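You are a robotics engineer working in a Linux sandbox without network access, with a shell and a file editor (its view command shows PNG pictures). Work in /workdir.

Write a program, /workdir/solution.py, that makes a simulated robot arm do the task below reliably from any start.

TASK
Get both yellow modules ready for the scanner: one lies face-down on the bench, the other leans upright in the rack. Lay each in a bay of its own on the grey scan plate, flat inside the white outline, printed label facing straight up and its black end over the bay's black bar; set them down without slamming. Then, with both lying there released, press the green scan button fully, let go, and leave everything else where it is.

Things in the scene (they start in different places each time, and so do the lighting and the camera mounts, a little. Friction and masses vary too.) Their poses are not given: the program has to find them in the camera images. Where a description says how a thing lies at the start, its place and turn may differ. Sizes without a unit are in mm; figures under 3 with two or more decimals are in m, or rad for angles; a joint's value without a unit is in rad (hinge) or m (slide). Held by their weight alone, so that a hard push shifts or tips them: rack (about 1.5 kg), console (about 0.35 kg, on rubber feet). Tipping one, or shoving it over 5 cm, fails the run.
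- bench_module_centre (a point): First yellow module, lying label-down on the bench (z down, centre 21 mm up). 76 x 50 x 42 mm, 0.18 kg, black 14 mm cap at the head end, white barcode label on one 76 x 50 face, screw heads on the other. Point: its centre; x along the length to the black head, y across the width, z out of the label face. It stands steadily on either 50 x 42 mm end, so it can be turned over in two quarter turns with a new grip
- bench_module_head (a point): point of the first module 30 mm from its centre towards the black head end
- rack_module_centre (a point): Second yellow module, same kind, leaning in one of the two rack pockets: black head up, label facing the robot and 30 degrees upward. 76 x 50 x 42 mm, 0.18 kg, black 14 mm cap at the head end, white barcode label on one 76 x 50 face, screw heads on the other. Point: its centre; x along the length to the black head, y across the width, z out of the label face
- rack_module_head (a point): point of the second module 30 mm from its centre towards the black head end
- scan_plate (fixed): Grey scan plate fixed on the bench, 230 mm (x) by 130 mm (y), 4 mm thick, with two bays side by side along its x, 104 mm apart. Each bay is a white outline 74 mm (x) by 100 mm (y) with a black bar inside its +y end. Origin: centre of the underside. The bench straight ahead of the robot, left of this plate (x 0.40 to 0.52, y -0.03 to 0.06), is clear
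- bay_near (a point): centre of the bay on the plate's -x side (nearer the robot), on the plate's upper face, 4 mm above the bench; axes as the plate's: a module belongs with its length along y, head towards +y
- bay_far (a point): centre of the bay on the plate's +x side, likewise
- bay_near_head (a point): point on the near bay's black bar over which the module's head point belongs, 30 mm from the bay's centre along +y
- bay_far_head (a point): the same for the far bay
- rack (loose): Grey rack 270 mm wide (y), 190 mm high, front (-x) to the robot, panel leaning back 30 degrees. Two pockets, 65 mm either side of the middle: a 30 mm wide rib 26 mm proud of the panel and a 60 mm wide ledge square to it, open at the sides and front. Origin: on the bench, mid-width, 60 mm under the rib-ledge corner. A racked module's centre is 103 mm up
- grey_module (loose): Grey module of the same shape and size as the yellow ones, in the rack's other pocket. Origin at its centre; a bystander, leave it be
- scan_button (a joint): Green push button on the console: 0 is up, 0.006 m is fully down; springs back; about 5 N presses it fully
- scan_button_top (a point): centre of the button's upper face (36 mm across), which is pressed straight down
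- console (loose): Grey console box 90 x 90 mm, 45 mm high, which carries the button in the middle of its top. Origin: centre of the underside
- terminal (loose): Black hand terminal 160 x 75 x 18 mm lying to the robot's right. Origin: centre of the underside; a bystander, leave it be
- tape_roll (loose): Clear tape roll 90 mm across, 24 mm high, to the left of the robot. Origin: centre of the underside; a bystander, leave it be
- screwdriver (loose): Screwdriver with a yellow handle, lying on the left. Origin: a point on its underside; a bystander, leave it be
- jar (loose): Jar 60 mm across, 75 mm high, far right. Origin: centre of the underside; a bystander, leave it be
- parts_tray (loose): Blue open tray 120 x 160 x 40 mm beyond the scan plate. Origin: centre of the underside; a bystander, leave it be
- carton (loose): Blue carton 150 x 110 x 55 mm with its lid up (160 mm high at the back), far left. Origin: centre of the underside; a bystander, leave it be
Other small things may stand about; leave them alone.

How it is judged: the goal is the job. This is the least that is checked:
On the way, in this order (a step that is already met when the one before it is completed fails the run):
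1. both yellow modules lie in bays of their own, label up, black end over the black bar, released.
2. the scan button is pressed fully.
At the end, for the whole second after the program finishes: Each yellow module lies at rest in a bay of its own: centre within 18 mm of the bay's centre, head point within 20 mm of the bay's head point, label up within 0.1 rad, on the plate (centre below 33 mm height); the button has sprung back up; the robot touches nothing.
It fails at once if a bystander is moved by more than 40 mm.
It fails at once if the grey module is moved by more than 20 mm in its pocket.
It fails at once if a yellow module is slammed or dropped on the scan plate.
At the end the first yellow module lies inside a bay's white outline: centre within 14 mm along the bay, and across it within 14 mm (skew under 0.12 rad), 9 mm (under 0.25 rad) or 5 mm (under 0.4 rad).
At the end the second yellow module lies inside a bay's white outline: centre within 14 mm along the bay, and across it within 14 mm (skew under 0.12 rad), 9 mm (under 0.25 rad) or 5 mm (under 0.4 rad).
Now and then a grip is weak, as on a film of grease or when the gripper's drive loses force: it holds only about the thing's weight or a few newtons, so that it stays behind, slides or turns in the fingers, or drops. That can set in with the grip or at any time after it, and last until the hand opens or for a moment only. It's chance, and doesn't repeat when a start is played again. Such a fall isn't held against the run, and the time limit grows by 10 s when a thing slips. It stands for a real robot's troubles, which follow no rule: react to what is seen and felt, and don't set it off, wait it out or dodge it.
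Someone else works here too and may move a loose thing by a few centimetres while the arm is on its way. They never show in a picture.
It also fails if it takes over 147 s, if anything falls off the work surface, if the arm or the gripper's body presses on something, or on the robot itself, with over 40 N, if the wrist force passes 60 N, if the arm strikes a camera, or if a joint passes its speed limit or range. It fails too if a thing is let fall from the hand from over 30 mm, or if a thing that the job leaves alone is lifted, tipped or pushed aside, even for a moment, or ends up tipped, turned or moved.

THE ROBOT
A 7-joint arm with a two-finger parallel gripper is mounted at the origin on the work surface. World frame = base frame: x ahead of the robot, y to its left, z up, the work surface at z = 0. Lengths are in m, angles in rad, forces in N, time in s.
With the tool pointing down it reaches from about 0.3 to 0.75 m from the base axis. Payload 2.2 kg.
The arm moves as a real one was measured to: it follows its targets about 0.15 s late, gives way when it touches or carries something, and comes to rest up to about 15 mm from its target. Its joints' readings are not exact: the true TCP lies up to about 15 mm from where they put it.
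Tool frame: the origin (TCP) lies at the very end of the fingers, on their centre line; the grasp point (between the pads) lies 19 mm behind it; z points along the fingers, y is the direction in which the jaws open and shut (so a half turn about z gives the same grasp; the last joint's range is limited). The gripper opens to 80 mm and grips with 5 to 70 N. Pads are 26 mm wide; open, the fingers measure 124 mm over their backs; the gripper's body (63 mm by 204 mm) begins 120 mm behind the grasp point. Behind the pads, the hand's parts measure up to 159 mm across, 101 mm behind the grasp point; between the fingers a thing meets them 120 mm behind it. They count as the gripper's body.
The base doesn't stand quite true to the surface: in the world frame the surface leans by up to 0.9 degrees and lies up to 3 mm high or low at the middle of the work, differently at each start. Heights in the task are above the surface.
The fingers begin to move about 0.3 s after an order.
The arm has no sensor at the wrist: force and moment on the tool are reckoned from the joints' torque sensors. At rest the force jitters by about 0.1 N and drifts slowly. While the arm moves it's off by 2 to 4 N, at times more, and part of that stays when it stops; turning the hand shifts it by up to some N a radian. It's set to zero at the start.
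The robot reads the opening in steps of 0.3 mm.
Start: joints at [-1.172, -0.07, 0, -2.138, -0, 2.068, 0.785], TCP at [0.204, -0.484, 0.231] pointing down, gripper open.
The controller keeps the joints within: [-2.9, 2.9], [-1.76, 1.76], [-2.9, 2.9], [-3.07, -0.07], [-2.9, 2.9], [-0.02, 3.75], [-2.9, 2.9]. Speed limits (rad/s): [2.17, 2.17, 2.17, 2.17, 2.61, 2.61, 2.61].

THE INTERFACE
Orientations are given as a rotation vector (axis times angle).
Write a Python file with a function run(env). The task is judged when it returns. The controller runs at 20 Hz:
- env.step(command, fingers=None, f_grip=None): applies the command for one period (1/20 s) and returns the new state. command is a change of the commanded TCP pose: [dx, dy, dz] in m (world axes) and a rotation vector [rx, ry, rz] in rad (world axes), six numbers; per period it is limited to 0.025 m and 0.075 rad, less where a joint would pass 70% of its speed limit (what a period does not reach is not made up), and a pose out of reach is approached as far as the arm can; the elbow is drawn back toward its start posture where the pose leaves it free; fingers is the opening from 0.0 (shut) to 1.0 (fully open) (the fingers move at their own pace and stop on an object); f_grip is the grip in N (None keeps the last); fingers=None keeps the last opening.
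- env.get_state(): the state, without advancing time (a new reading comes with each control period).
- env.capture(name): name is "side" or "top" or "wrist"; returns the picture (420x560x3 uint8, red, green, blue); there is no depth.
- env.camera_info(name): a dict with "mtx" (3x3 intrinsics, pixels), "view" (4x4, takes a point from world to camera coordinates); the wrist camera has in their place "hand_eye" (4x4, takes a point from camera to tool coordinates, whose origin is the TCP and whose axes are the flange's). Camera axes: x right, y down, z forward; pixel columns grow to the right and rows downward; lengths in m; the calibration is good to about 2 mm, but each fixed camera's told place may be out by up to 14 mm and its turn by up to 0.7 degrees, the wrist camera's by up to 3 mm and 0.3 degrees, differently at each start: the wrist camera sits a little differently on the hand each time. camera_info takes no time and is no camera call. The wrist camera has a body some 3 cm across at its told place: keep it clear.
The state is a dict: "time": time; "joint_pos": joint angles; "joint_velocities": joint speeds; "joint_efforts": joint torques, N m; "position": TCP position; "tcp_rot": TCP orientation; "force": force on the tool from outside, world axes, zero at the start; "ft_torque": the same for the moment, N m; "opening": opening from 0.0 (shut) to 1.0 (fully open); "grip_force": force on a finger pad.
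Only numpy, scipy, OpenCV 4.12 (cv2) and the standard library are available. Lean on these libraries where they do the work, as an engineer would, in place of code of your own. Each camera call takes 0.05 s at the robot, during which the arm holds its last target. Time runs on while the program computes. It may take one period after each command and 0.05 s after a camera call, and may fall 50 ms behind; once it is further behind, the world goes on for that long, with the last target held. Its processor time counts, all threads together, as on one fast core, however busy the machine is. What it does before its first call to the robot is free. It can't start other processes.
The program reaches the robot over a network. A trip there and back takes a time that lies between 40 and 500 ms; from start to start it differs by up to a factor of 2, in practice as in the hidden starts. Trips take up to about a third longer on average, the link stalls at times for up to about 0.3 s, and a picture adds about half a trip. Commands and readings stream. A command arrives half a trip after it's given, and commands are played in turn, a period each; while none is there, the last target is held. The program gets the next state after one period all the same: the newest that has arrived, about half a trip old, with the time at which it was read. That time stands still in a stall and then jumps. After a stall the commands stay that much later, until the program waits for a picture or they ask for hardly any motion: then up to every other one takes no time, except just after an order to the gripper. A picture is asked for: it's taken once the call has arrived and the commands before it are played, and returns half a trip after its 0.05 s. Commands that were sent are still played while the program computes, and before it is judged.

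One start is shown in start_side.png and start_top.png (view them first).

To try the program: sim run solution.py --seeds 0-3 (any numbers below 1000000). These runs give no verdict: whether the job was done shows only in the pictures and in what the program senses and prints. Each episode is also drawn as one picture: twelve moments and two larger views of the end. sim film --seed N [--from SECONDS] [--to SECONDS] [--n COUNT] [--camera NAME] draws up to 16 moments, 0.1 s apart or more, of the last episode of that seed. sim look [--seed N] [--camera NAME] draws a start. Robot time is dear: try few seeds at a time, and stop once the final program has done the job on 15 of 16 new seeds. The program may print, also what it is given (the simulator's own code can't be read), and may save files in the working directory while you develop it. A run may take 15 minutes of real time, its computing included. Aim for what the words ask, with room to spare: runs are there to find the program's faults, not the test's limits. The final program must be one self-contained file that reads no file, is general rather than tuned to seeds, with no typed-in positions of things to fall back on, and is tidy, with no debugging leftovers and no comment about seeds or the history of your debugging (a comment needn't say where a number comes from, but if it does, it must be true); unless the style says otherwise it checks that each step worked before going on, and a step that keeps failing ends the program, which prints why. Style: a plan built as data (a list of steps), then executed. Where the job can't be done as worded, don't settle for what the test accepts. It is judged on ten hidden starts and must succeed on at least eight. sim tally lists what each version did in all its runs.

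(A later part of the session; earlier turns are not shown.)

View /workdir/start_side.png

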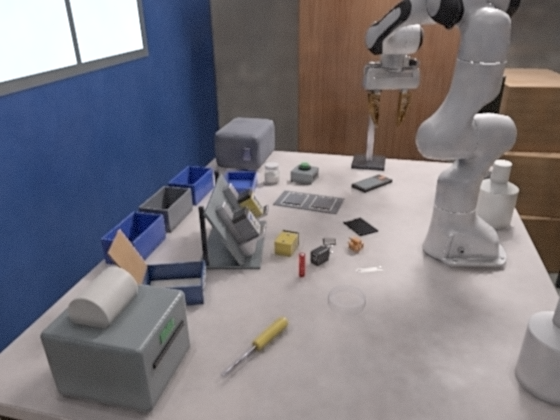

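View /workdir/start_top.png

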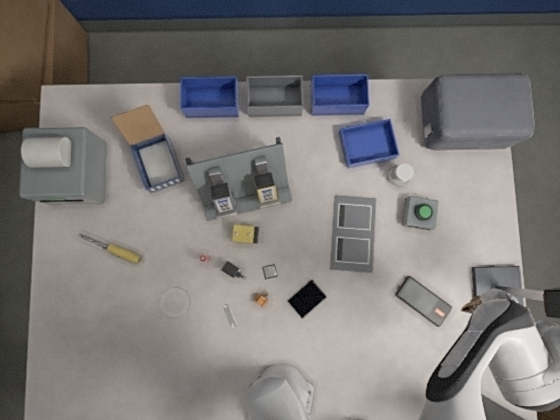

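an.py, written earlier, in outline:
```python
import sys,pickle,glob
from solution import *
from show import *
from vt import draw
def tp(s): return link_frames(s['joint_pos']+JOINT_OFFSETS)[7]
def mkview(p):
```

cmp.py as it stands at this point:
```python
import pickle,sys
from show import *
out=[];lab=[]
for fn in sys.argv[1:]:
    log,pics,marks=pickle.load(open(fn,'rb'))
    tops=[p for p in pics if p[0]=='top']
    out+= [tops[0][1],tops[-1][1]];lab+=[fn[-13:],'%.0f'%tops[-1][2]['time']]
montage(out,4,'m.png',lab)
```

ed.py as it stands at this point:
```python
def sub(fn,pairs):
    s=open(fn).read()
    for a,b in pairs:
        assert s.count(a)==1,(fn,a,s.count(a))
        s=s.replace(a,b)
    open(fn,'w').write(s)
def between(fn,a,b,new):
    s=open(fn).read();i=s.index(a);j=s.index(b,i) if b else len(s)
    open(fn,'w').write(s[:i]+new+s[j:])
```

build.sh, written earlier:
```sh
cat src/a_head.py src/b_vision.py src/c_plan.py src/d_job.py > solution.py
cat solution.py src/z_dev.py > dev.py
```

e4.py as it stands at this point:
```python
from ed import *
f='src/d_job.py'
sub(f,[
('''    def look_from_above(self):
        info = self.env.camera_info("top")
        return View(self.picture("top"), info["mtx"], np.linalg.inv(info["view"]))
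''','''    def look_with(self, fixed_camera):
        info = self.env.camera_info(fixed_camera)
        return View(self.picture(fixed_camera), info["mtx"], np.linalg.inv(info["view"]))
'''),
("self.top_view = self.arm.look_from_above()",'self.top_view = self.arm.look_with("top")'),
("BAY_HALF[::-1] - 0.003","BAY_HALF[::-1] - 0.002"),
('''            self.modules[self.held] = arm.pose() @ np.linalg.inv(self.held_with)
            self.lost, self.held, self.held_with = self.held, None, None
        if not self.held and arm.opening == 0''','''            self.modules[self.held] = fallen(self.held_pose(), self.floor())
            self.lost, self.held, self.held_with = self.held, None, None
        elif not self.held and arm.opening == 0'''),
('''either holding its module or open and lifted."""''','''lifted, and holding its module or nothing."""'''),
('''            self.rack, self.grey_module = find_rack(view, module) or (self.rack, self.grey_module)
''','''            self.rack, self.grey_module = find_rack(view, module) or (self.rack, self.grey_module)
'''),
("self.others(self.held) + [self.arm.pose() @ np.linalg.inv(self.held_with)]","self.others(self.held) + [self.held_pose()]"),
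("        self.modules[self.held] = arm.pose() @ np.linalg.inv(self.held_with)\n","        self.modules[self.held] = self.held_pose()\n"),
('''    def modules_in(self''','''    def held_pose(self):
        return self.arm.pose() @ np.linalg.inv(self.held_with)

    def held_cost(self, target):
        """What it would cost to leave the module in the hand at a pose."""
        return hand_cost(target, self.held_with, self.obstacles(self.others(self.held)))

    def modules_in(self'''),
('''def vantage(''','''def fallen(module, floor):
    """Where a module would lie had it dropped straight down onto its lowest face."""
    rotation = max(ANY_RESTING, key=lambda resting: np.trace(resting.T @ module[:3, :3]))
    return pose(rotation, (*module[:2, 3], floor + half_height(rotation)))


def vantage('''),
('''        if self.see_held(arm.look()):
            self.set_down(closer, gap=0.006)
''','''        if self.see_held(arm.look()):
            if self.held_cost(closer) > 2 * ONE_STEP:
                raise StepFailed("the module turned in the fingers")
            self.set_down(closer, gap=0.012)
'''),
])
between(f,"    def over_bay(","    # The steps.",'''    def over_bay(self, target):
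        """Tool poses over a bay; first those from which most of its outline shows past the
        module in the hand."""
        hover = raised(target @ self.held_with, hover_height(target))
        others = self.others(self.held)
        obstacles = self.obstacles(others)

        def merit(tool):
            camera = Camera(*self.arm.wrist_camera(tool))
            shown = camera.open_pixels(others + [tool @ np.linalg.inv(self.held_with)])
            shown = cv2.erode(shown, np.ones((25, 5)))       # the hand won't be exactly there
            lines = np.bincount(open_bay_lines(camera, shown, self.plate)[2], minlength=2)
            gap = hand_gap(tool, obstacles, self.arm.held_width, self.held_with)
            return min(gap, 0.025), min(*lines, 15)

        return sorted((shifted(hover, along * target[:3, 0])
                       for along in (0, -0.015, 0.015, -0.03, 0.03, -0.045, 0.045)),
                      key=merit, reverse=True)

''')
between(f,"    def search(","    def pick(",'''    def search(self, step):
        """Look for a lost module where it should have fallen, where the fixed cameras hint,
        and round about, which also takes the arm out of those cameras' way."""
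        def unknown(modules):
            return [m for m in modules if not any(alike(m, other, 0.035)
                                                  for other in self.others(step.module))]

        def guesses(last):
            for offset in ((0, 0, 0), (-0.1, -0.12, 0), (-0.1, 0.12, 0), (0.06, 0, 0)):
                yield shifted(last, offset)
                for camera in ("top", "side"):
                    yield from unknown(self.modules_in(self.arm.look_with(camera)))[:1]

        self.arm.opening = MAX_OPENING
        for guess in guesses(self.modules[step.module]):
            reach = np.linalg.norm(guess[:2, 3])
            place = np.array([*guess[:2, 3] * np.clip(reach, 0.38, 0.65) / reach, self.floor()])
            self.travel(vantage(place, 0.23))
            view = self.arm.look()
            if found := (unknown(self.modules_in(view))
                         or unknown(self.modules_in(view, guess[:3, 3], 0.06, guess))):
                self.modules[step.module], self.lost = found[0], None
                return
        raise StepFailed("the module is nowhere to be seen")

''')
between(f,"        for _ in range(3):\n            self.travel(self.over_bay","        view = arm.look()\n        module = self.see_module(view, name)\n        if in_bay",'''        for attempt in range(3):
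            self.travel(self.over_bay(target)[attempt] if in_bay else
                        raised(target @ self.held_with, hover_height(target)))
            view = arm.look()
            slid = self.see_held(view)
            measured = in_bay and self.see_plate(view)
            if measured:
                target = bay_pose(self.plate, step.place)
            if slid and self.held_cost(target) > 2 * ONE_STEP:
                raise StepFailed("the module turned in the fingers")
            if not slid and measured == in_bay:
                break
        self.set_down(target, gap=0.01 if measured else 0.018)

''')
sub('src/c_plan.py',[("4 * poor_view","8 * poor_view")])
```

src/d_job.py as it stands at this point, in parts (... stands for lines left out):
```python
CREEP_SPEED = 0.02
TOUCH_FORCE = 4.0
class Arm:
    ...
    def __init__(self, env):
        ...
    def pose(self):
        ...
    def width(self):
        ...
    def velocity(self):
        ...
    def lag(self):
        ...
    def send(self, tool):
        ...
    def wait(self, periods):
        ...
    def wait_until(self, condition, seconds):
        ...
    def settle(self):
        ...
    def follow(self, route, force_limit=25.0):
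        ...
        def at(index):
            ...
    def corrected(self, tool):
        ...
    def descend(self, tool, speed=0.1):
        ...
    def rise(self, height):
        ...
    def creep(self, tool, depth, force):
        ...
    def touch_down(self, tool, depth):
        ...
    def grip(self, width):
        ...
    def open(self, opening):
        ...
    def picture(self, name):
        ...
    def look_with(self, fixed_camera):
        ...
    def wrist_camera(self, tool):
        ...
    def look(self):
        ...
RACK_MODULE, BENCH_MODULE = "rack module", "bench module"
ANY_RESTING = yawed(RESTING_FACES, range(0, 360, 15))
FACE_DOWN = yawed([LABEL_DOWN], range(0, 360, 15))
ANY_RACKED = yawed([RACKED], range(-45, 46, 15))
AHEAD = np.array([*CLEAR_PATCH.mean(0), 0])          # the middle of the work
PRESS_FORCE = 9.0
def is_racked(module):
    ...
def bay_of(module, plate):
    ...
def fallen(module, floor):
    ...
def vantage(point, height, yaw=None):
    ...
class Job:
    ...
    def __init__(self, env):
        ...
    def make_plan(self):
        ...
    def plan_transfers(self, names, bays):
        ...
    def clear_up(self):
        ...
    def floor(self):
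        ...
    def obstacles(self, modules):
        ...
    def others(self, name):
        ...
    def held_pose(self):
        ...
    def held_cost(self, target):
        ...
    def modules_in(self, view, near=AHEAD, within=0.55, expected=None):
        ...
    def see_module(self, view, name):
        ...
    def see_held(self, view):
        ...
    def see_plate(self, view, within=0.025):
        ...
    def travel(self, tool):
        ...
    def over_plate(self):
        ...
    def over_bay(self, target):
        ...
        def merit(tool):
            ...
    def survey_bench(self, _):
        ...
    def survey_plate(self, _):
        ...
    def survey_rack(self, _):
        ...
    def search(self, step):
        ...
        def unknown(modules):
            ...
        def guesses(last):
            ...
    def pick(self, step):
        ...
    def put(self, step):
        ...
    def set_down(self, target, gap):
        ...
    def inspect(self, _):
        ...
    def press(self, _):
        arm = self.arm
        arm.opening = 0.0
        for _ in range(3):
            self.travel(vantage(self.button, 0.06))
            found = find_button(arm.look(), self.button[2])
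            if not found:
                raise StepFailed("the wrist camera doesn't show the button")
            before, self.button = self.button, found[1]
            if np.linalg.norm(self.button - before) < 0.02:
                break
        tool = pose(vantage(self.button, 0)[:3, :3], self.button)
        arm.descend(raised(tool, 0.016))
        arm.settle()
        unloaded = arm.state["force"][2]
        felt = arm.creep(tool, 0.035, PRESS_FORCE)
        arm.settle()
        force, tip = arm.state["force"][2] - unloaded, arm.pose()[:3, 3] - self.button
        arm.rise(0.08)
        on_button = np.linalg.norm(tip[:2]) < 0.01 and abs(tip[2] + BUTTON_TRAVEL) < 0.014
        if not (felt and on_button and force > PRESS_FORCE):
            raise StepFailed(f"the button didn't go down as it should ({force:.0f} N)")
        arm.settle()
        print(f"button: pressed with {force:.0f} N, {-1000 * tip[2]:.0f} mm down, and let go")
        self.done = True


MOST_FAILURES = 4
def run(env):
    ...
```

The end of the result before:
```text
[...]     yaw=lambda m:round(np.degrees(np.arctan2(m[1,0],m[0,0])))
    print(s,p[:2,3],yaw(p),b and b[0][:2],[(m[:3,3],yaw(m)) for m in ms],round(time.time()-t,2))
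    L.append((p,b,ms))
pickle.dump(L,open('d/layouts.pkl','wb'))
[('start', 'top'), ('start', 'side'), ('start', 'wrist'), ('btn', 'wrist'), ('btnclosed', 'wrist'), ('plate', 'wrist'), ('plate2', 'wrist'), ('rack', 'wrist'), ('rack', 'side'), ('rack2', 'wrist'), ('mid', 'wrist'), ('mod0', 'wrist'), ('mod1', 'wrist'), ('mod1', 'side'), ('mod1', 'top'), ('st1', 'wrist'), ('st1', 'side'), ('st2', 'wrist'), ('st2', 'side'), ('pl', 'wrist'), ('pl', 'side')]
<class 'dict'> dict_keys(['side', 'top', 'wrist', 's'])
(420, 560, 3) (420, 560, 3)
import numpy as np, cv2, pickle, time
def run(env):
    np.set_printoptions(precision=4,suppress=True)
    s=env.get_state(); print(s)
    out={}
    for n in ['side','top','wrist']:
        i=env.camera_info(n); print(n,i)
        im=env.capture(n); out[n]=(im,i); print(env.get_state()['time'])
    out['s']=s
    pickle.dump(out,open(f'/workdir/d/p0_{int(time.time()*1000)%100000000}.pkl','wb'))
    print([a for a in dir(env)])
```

```bash
cd /workdir && cat > t_side.py <<'E'
from an import *
import time
log,pics=pickle.load(open('d/p1.pkl','rb'));i=pics[1][4];print(np.linalg.inv(i['view'])[:3,3]*1e3)
R=np.concatenate([ANY_RESTING,ANY_RACKED]);H=np.concatenate([half_height(ANY_RESTING),[.103]*7]);out=[]
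for fn in sorted(glob.glob('sides/*')):
    im=np.ascontiguousarray(cv2.imread(fn)[:,:,::-1]);v=View(im,i['mtx'],np.linalg.inv(i['view']));t=time.time()
    ms=find_modules(v,R,H,AHEAD,.55);print(fn,[fmt(m) for m in ms],time.time()-t)
    for m in ms: draw(im,v,m)
    out.append(im)
montage(out,3,'m.png')
E
python3 t_side.py 2>/dev/null
```

View /workdir/m.png

```text
[ 213.6 1207.2  672.8]
sides/0.png ['[505.8 215.4  11. ] [179.4   0.1 103.2]', '[528.  -26.7 100.3] [-60.2   0.4 -10.2]'] 0.3557124137878418
sides/13.png ['[397.3 403.3  14.9] [179.5   0.1  77.8]'] 0.2904996871948242
sides/21.png ['[536.   13.4 103.7] [-59.6   0.4  37.7]', '[503.  337.8  18.6] [179.7   0.1  93.2]'] 0.3412625789642334
sides/28.png ['[581.4 225.3  13.2] [-180.     0.1   52.4]', '[577.4 -85.4  21.2] [-179.7    0.1 -123.8]'] 0.326507568359375
sides/3.png ['[518.9 298.7  14.9] [179.5   0.1  81.1]'] 0.3239874839782715
sides/31.png ['[367.6 330.7  14.5] [179.8   0.  137.7]', '[582.9 172.5  99.5] [-60.2   0.3  -6.7]'] 0.3568241596221924
sides/4.png ['[470.6 351.3  17.6] [179.9   0.3 121. ]', '[656.6 231.6 104.3] [-60.1   0.    4. ]'] 0.35212087631225586
sides/9.png ['[432.  423.1  38.9] [90.2 -0.1 11.7]', '[568.5 -62.7 104.9] [-60.1   0.2  19.1]'] 0.2385110855102539
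```

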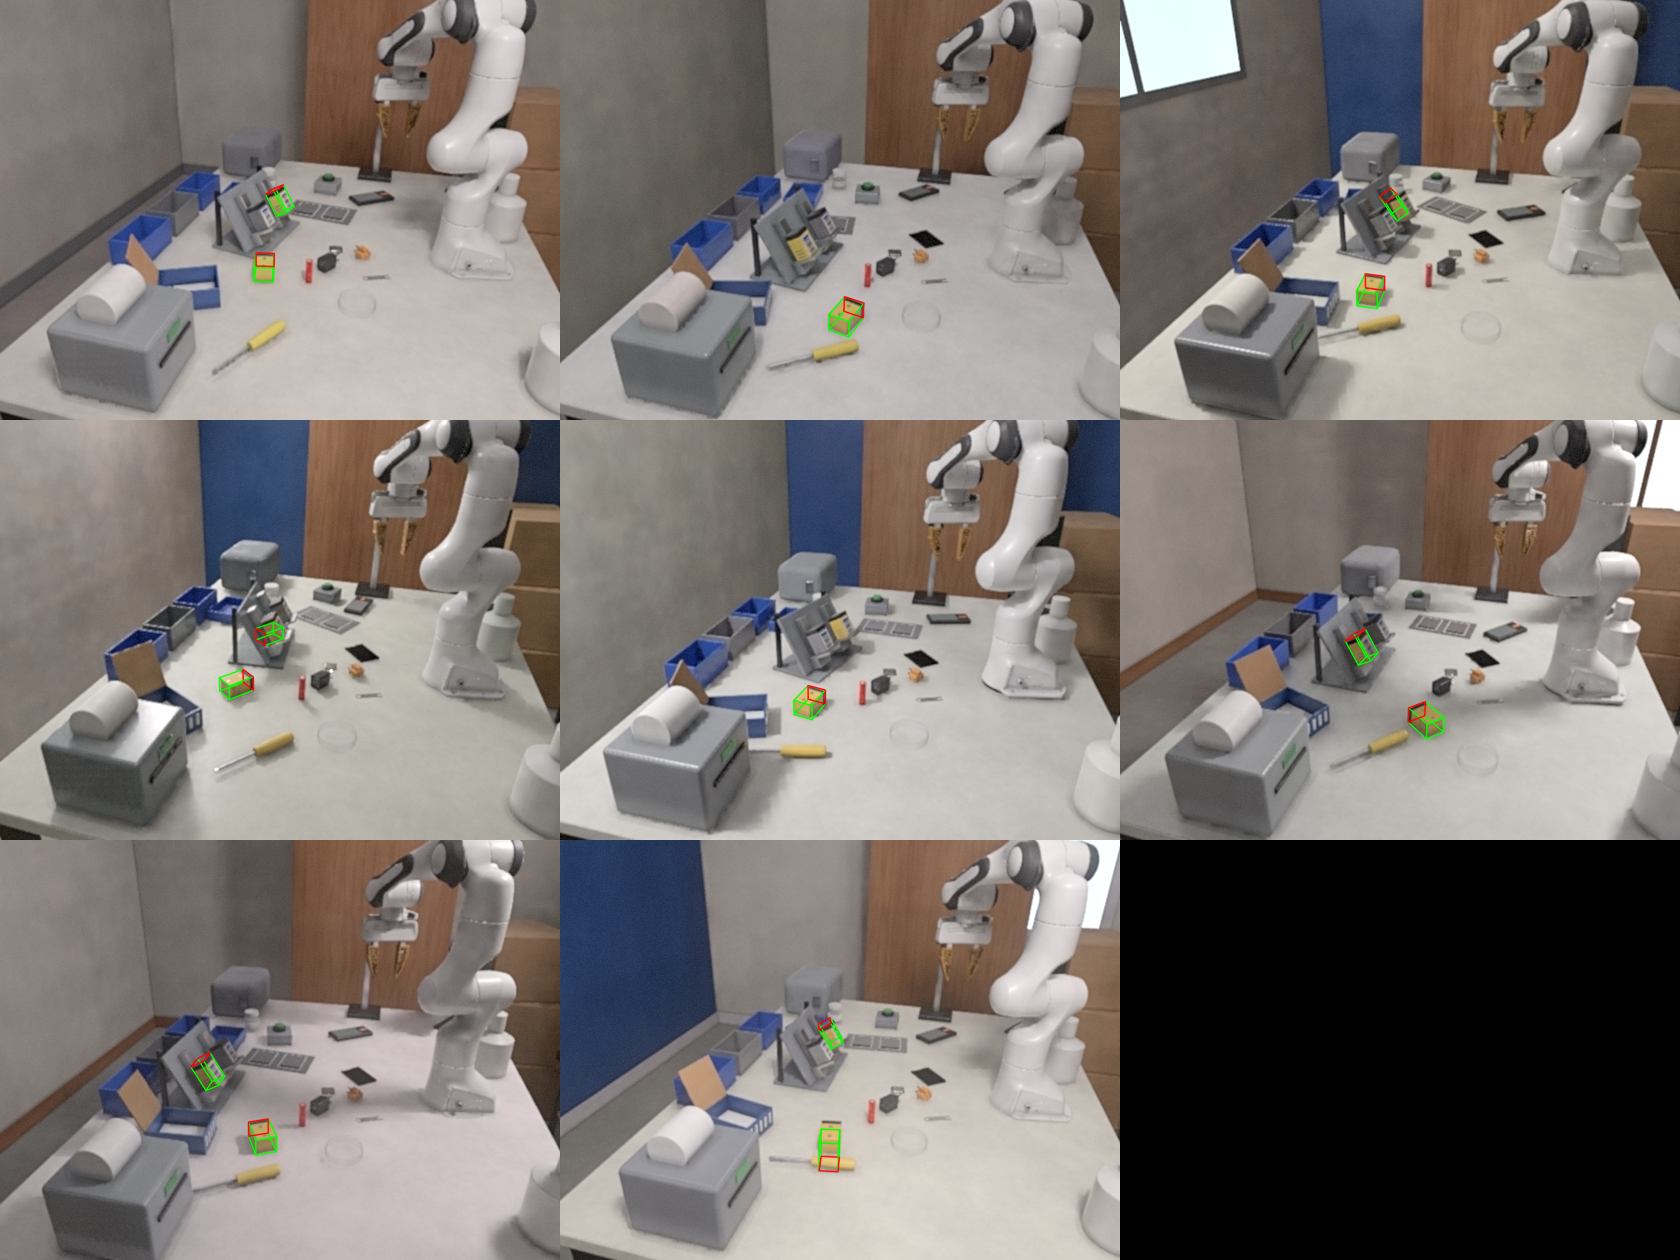

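```bash
cd /workdir && mv d/r_* old/ && sim run dev.py --seeds 3,4,7,10 2>&1 | cut -c1-220; python3 cmp.py d/r_*.pkl
```

View /workdir/m.png

```text
seed 3: ran (98.3 s, 5.64 s of it while the program computed)
  peaks (forces smoothed over 0.04 s; joint_speed as a share of its limit): {'wrist_N': 19.16, 'joint_speed': 0.56}; upsets: ['bench_module was moved 25 mm at 25.5 s']
  printed:
      0.0 s  survey_bench
      0.3 s  survey_plate
      2.9 s  survey_rack
      5.3 s  pick rack module
     14.6 s  put rack module -> far bay
     23.7 s  pick bench module
     27.4 s  pick bench module failed: the module lies otherwise than planned
     28.1 s  pick bench module
     36.5 s  put bench module -> turning spot
     46.6 s  pick bench module
     56.0 s  put bench module -> turning spot
     65.0 s  pick bench module
     73.7 s  put bench module -> near bay
     84.7 s  inspect
    rack module: in the far bay, -1.4 mm along, -1.4 mm across, +0.004 rad skew
    bench module: in the near bay, +0.6 mm along, -1.2 mm across, +0.017 rad skew
     87.9 s  press
    button: pressed with 18 N, 7 mm down, and let go
     96.2 s  done
    /workdir/d/r_224744015.pkl lag 10
seed 4: ran (71.71 s, 2.39 s of it while the program computed)
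  peaks (forces smoothed over 0.04 s; joint_speed as a share of its limit): {'wrist_N': 20.36, 'joint_speed': 0.57}
  printed:
      0.0 s  survey_bench
      0.3 s  survey_plate
      3.1 s  survey_rack
      5.2 s  pick rack module
     13.5 s  put rack module -> far bay
     22.1 s  pick bench module
     30.3 s  put bench module -> turning spot
     40.8 s  pick bench module
     49.6 s  put bench module -> near bay
     58.7 s  inspect
    rack module: in the far bay, +1.2 mm along, -0.7 mm across, -0.006 rad skew
    bench module: in the near bay, +1.5 mm along, -0.3 mm across, +0.003 rad skew
     61.9 s  press
    button: pressed with 18 N, 2 mm down, and let go
     69.8 s  done
    /workdir/d/r_224714719.pkl lag 10
seed 7: ran (77.67 s, 2.36 s of it while the program computed)
  peaks (forces smoothed over 0.04 s; joint_speed as a share of its limit): {'wrist_N': 19.3, 'joint_speed': 0.56}
  printed:
      0.0 s  survey_bench
      0.4 s  survey_plate
      3.4 s  survey_rack
      5.6 s  pick rack module
     14.5 s  put rack module -> near bay
     24.1 s  pick bench module
     32.7 s  put bench module -> turning spot
     43.3 s  pick bench module
     52.9 s  put bench module -> far bay
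     62.9 s  inspect
    rack module: in the near bay, -1.2 mm along, -2.7 mm across, +0.009 rad skew
    bench module: in the far bay, +1.3 mm along, +1.2 mm across, +0.011 rad skew
     66.4 s  press
    button: pressed with 19 N, 8 mm down, and let go
     75.4 s  done
    /workdir/d/r_224722513.pkl lag 13
seed 10: ran (70.31 s, 2.19 s of it while the program computed)
  peaks (forces smoothed over 0.04 s; joint_speed as a share of its limit): {'wrist_N': 19.28, 'joint_speed': 0.56}
  printed:
      0.0 s  survey_bench
      0.3 s  survey_plate
      3.2 s  survey_rack
      5.2 s  pick rack module
     13.2 s  put rack module -> near bay
     21.9 s  pick bench module
     29.4 s  put bench module -> turning spot
     39.3 s  pick bench module
     48.1 s  put bench module -> far bay
     57.3 s  inspect
    rack module: in the near bay, +0.0 mm along, -1.2 mm across, +0.002 rad skew
    bench module: in the far bay, +1.8 mm along, +0.8 mm across, +0.013 rad skew
     60.5 s  press
    button: pressed with 18 N, 3 mm down, and let go
     68.3 s  done
    /workdir/d/r_224714393.pkl lag 10
seed 3 drawn, picture: /workdir/pics/film_17_3.png
seed 4 drawn, picture: /workdir/pics/film_17_4.png
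seed 7 drawn, picture: /workdir/pics/film_17_7.png
seed 10 drawn, picture: /workdir/pics/film_17_10.png
4 run
```

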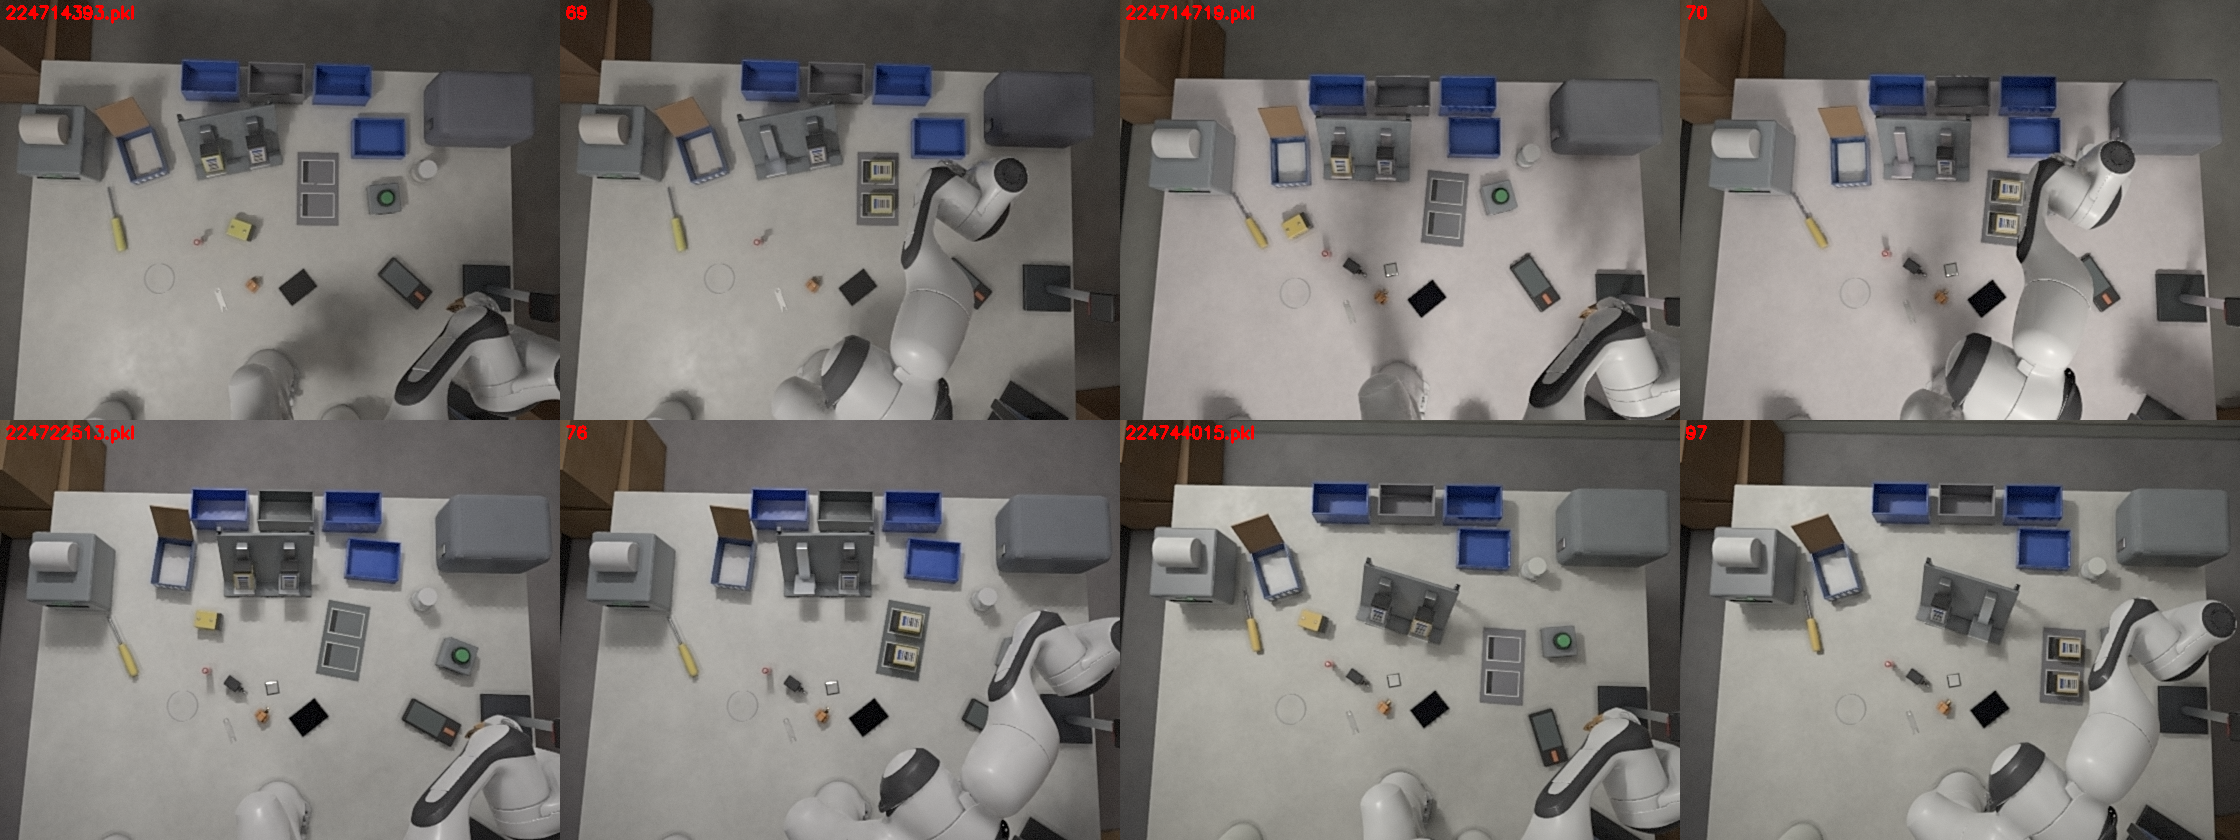

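```bash
cd /workdir && sim tally | tail -3; cat > btn.py <<'E'
from an import *
W=500;ims=[]
for fn in sys.argv[1:]:
    log,pics,marks=pickle.load(open(fn,'rb'))
    m=[m for m in marks if m[0]=='creep'][-1];L=log[m[1]:]
    z=np.array([(tp(l[0])[2,3]-m[3][2,3])*1e3 for l in L]);F=np.array([l[0]['force'][2] for l in L]);F-=F[0]
    im=np.full((400,W,3),255,np.uint8)
    X=lambda z:((20-z)*W/35).astype(int);Y=lambda f:(340-f*15).astype(int)
    for k in range(-15,21,5): cv2.line(im,(X(np.array(k)).item(),0),(X(np.array(k)).item(),400),(220,220,220));cv2.putText(im,str(k),(X(np.array(k)).item(),395),0,.4,(0,0,0))
    for k in range(0,21,5): cv2.line(im,(0,340-k*15),(W,340-k*15),(220,220,220))
    n=np.argmin(z)
    cv2.polylines(im,[np.c_[X(z),Y(F)][:n+1].astype(np.int32)],False,(255,0,0),1);cv2.polylines(im,[np.c_[X(z),Y(F)][n:].astype(np.int32)],False,(0,0,255),1);ims.append(im)
montage(ims,4,'m.png')
E
python3 btn.py d/r_*.pkl old/r_2239*
```

View /workdir/m.png

```text
version 6, dev.py: 4 runs, on seeds 3,5,21,28; peak wrist force 26 N, highest fall 19 mm, largest shift of a thing to be left alone 1 mm
version 7, dev.py: 4 runs, on seeds 3-4,7,10; peak wrist force 20 N, highest fall 0 mm, largest shift of a thing to be left alone 0 mm
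The program as it stands hasn't run.
```

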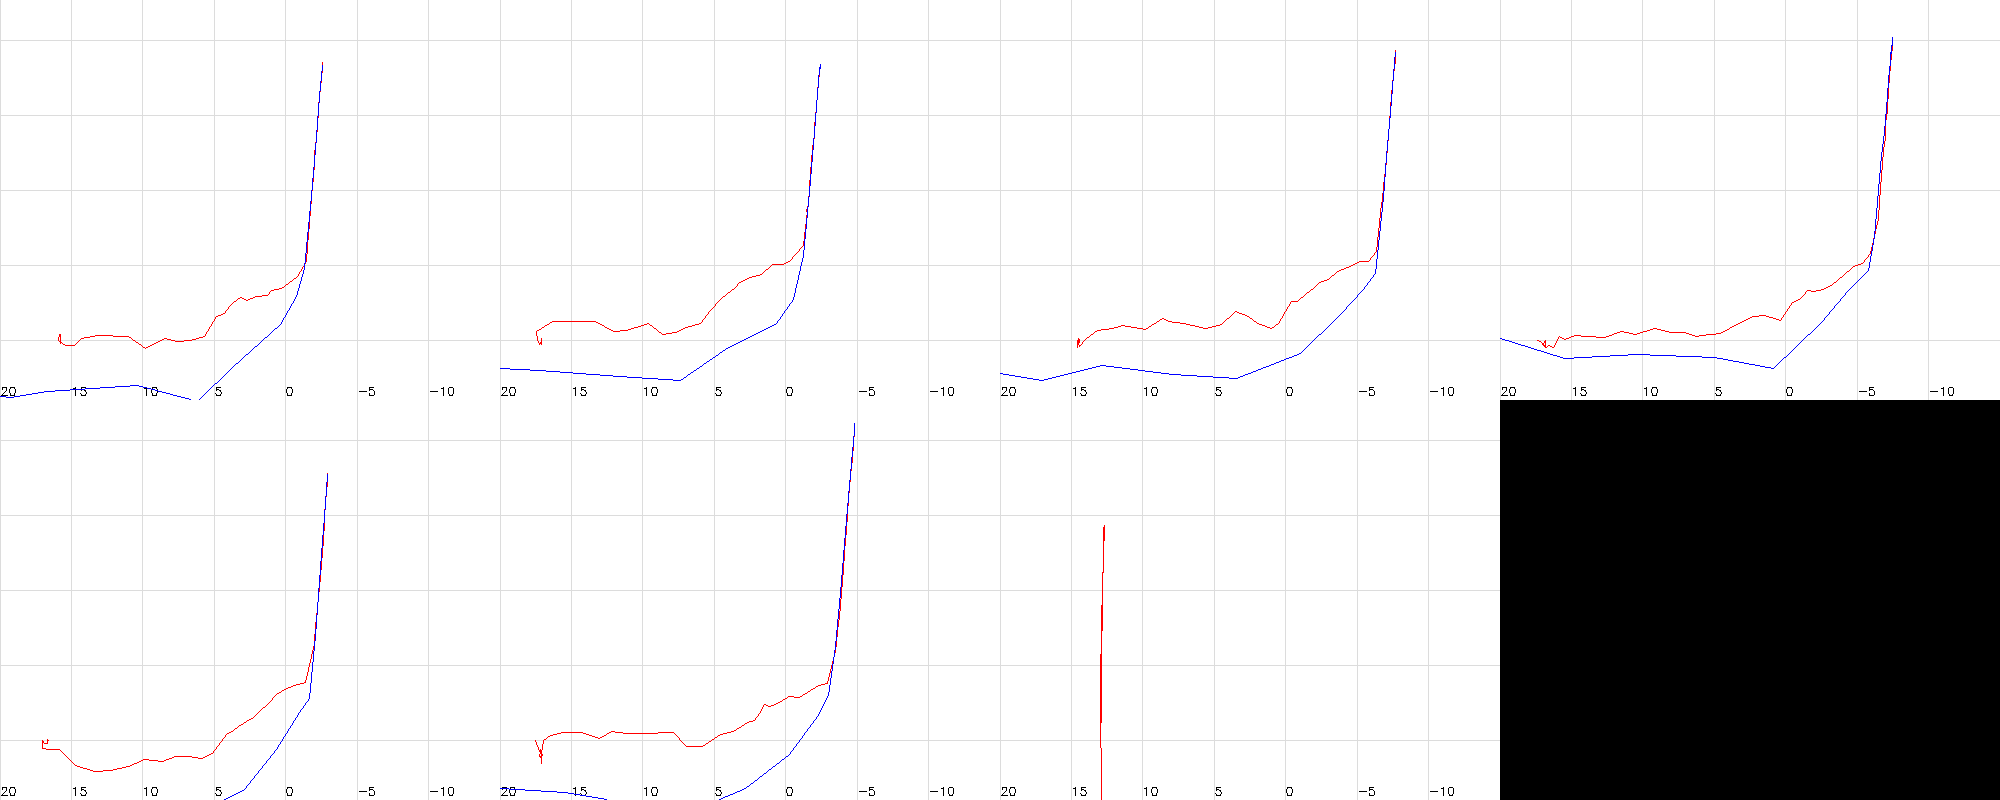

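```bash
cd /workdir && python3 - <<'E'
from ed import *
sub('src/d_job.py',[('''print(f"button: pressed with {force:.0f} N, {-1000 * tip[2]:.0f} mm down, and let go")''','''print(f"button: pressed to its stop with {force:.0f} N, and let go")''')])
E
sh build.sh; cat > inj.py <<'E'
import sys
# usage: inj.py name "[(module, stage, nth, periods)]"  stage: rise/travel/descend
open(sys.argv[1],'w').write(open('dev.py').read()+'''
INJ=%s
_seen=Counter();_st={'t':None,'open':0}
def _hook(cls,name,stage):
    f=getattr(cls,name)
    def w(self,*a,**k):
        job=_st['job']
        if job.held:
            key=(job.held.split()[0],stage)
            for m,s,n,p in INJ:
                if (m,s)==key and _seen[key]==n: _st['t']=p
            _seen[key]+=1
        return f(self,*a,**k)
    setattr(cls,name,w)
_hook(Arm,'rise','rise');_hook(Job,'travel','travel');_hook(Arm,'descend','descend')
_step=_Env.step
def _s(s,c,fingers=None,f_grip=None):
    _st['job']=s.job
    if _st['t'] is not None:
        _st['t']-=1
        if _st['t']<0: _st['t']=None;_st['open']=7;print('   inject at',s.job.arm.state['time'])
    if _st['open']>0: _st['open']-=1;fingers=(s.job.arm.held_width or .05)/.08+.04
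    return _step(s,c,fingers,f_grip)
_Env.step=_s
_i=Job.__init__
def _ini(self,e): _st['job']=self;_i(self,e)
Job.__init__=_ini
'''%sys.argv[2])
E
python3 inj.py injA.py '[("rack","rise",0,2),("bench","travel",0,22)]'; python3 inj.py injB.py '[("rack","travel",0,22),("bench","descend",0,4)]'; python3 inj.py injC.py '[("bench","rise",0,6),("bench","travel",1,20)]'
mv d/r_* old/; (sim run injA.py --seeds 12 > a.txt 2>&1; sim run injB.py --seeds 13 > b.txt 2>&1; sim run injC.py --seeds 14 > c.txt 2>&1); cat a.txt b.txt c.txt | cut -c1-200;  python3 cmp.py d/r_*.pkl
```

View /workdir/m.png

```text
seed 12: ran (121.56 s, 4.27 s of it while the program computed)
  peaks (forces smoothed over 0.04 s; joint_speed as a share of its limit): {'wrist_N': 22.26, 'joint_speed': 0.71}
  printed:
      0.0 s  survey_bench
      0.5 s  survey_plate
      3.5 s  survey_rack
      5.7 s  pick rack module
       inject at 12.7083
     22.3 s  pick rack module failed: the module slid in the fingers, so it was put back
     22.9 s  pick rack module
     31.0 s  put rack module -> far bay
     41.5 s  pick bench module
     50.9 s  put bench module -> turning spot
       inject at 52.0833
     53.4 s  put bench module -> turning spot failed: the module slipped out of the fingers
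     53.9 s  search bench module
     57.3 s  pick bench module
     68.5 s  put bench module -> turning spot
     83.7 s  pick bench module
     94.3 s  put bench module -> near bay
    106.5 s  inspect
    rack module: in the far bay, -0.3 mm along, -0.3 mm across, +0.003 rad skew
    bench module: in the near bay, +1.5 mm along, +0.2 mm across, +0.016 rad skew
    109.8 s  press
    button: pressed to its stop with 23 N, and let go
    119.1 s  done
    /workdir/d/r_224912504.pkl lag 14
seed 12 drawn, picture: /workdir/pics/film_18_12.png
1 run
seed 13: stopped at 63.52 s: the force at the wrist passed 60 N (63.52 s, 3.74 s of it while the program computed)
  peaks (forces smoothed over 0.04 s; joint_speed as a share of its limit): {'wrist_N': 60.56, 'joint_speed': 0.71}; upsets: ['bench_module was moved 32 mm at 9.8 s']
  printed:
      0.0 s  survey_bench
      0.4 s  survey_plate
      3.6 s  survey_rack
      5.7 s  pick rack module
     17.1 s  put rack module -> near bay
       inject at 18.3417
     19.7 s  put rack module -> near bay failed: the module slipped out of the fingers
     20.2 s  search rack module
     22.4 s  pick rack module
     31.9 s  put rack module -> turning spot
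     42.4 s  pick rack module
     50.8 s  put rack module -> turning spot
     61.3 s  pick rack module
    /workdir/d/r_224984026.pkl lag 12
seed 13 drawn, picture: /workdir/pics/film_19_13.png
1 run
seed 14: ran (112.44 s, 3.27 s of it while the program computed)
  peaks (forces smoothed over 0.04 s; joint_speed as a share of its limit): {'wrist_N': 22.48, 'joint_speed': 0.58}
  printed:
      0.0 s  survey_bench
      0.6 s  survey_plate
      3.3 s  survey_rack
      6.0 s  pick rack module
     15.2 s  put rack module -> far bay
     25.2 s  pick bench module
       inject at 32.425
     34.5 s  pick bench module failed: the module slipped out of the fingers
     35.1 s  search bench module
     38.6 s  pick bench module
     48.4 s  put bench module -> turning spot
     60.5 s  pick bench module
     70.9 s  put bench module -> near bay
       inject at 71.8917
     73.3 s  put bench module -> near bay failed: the module slipped out of the fingers
     73.8 s  search bench module
     77.6 s  pick bench module
     88.3 s  put bench module -> near bay
     97.4 s  inspect
    rack module: in the far bay, -2.3 mm along, +0.1 mm across, -0.002 rad skew
    bench module: in the near bay, -0.4 mm along, -1.7 mm across, +0.004 rad skew
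    100.7 s  press
    button: pressed to its stop with 21 N, and let go
    110.1 s  done
    /workdir/d/r_225097286.pkl lag 15
seed 14 drawn, picture: /workdir/pics/film_20_14.png
1 run
```

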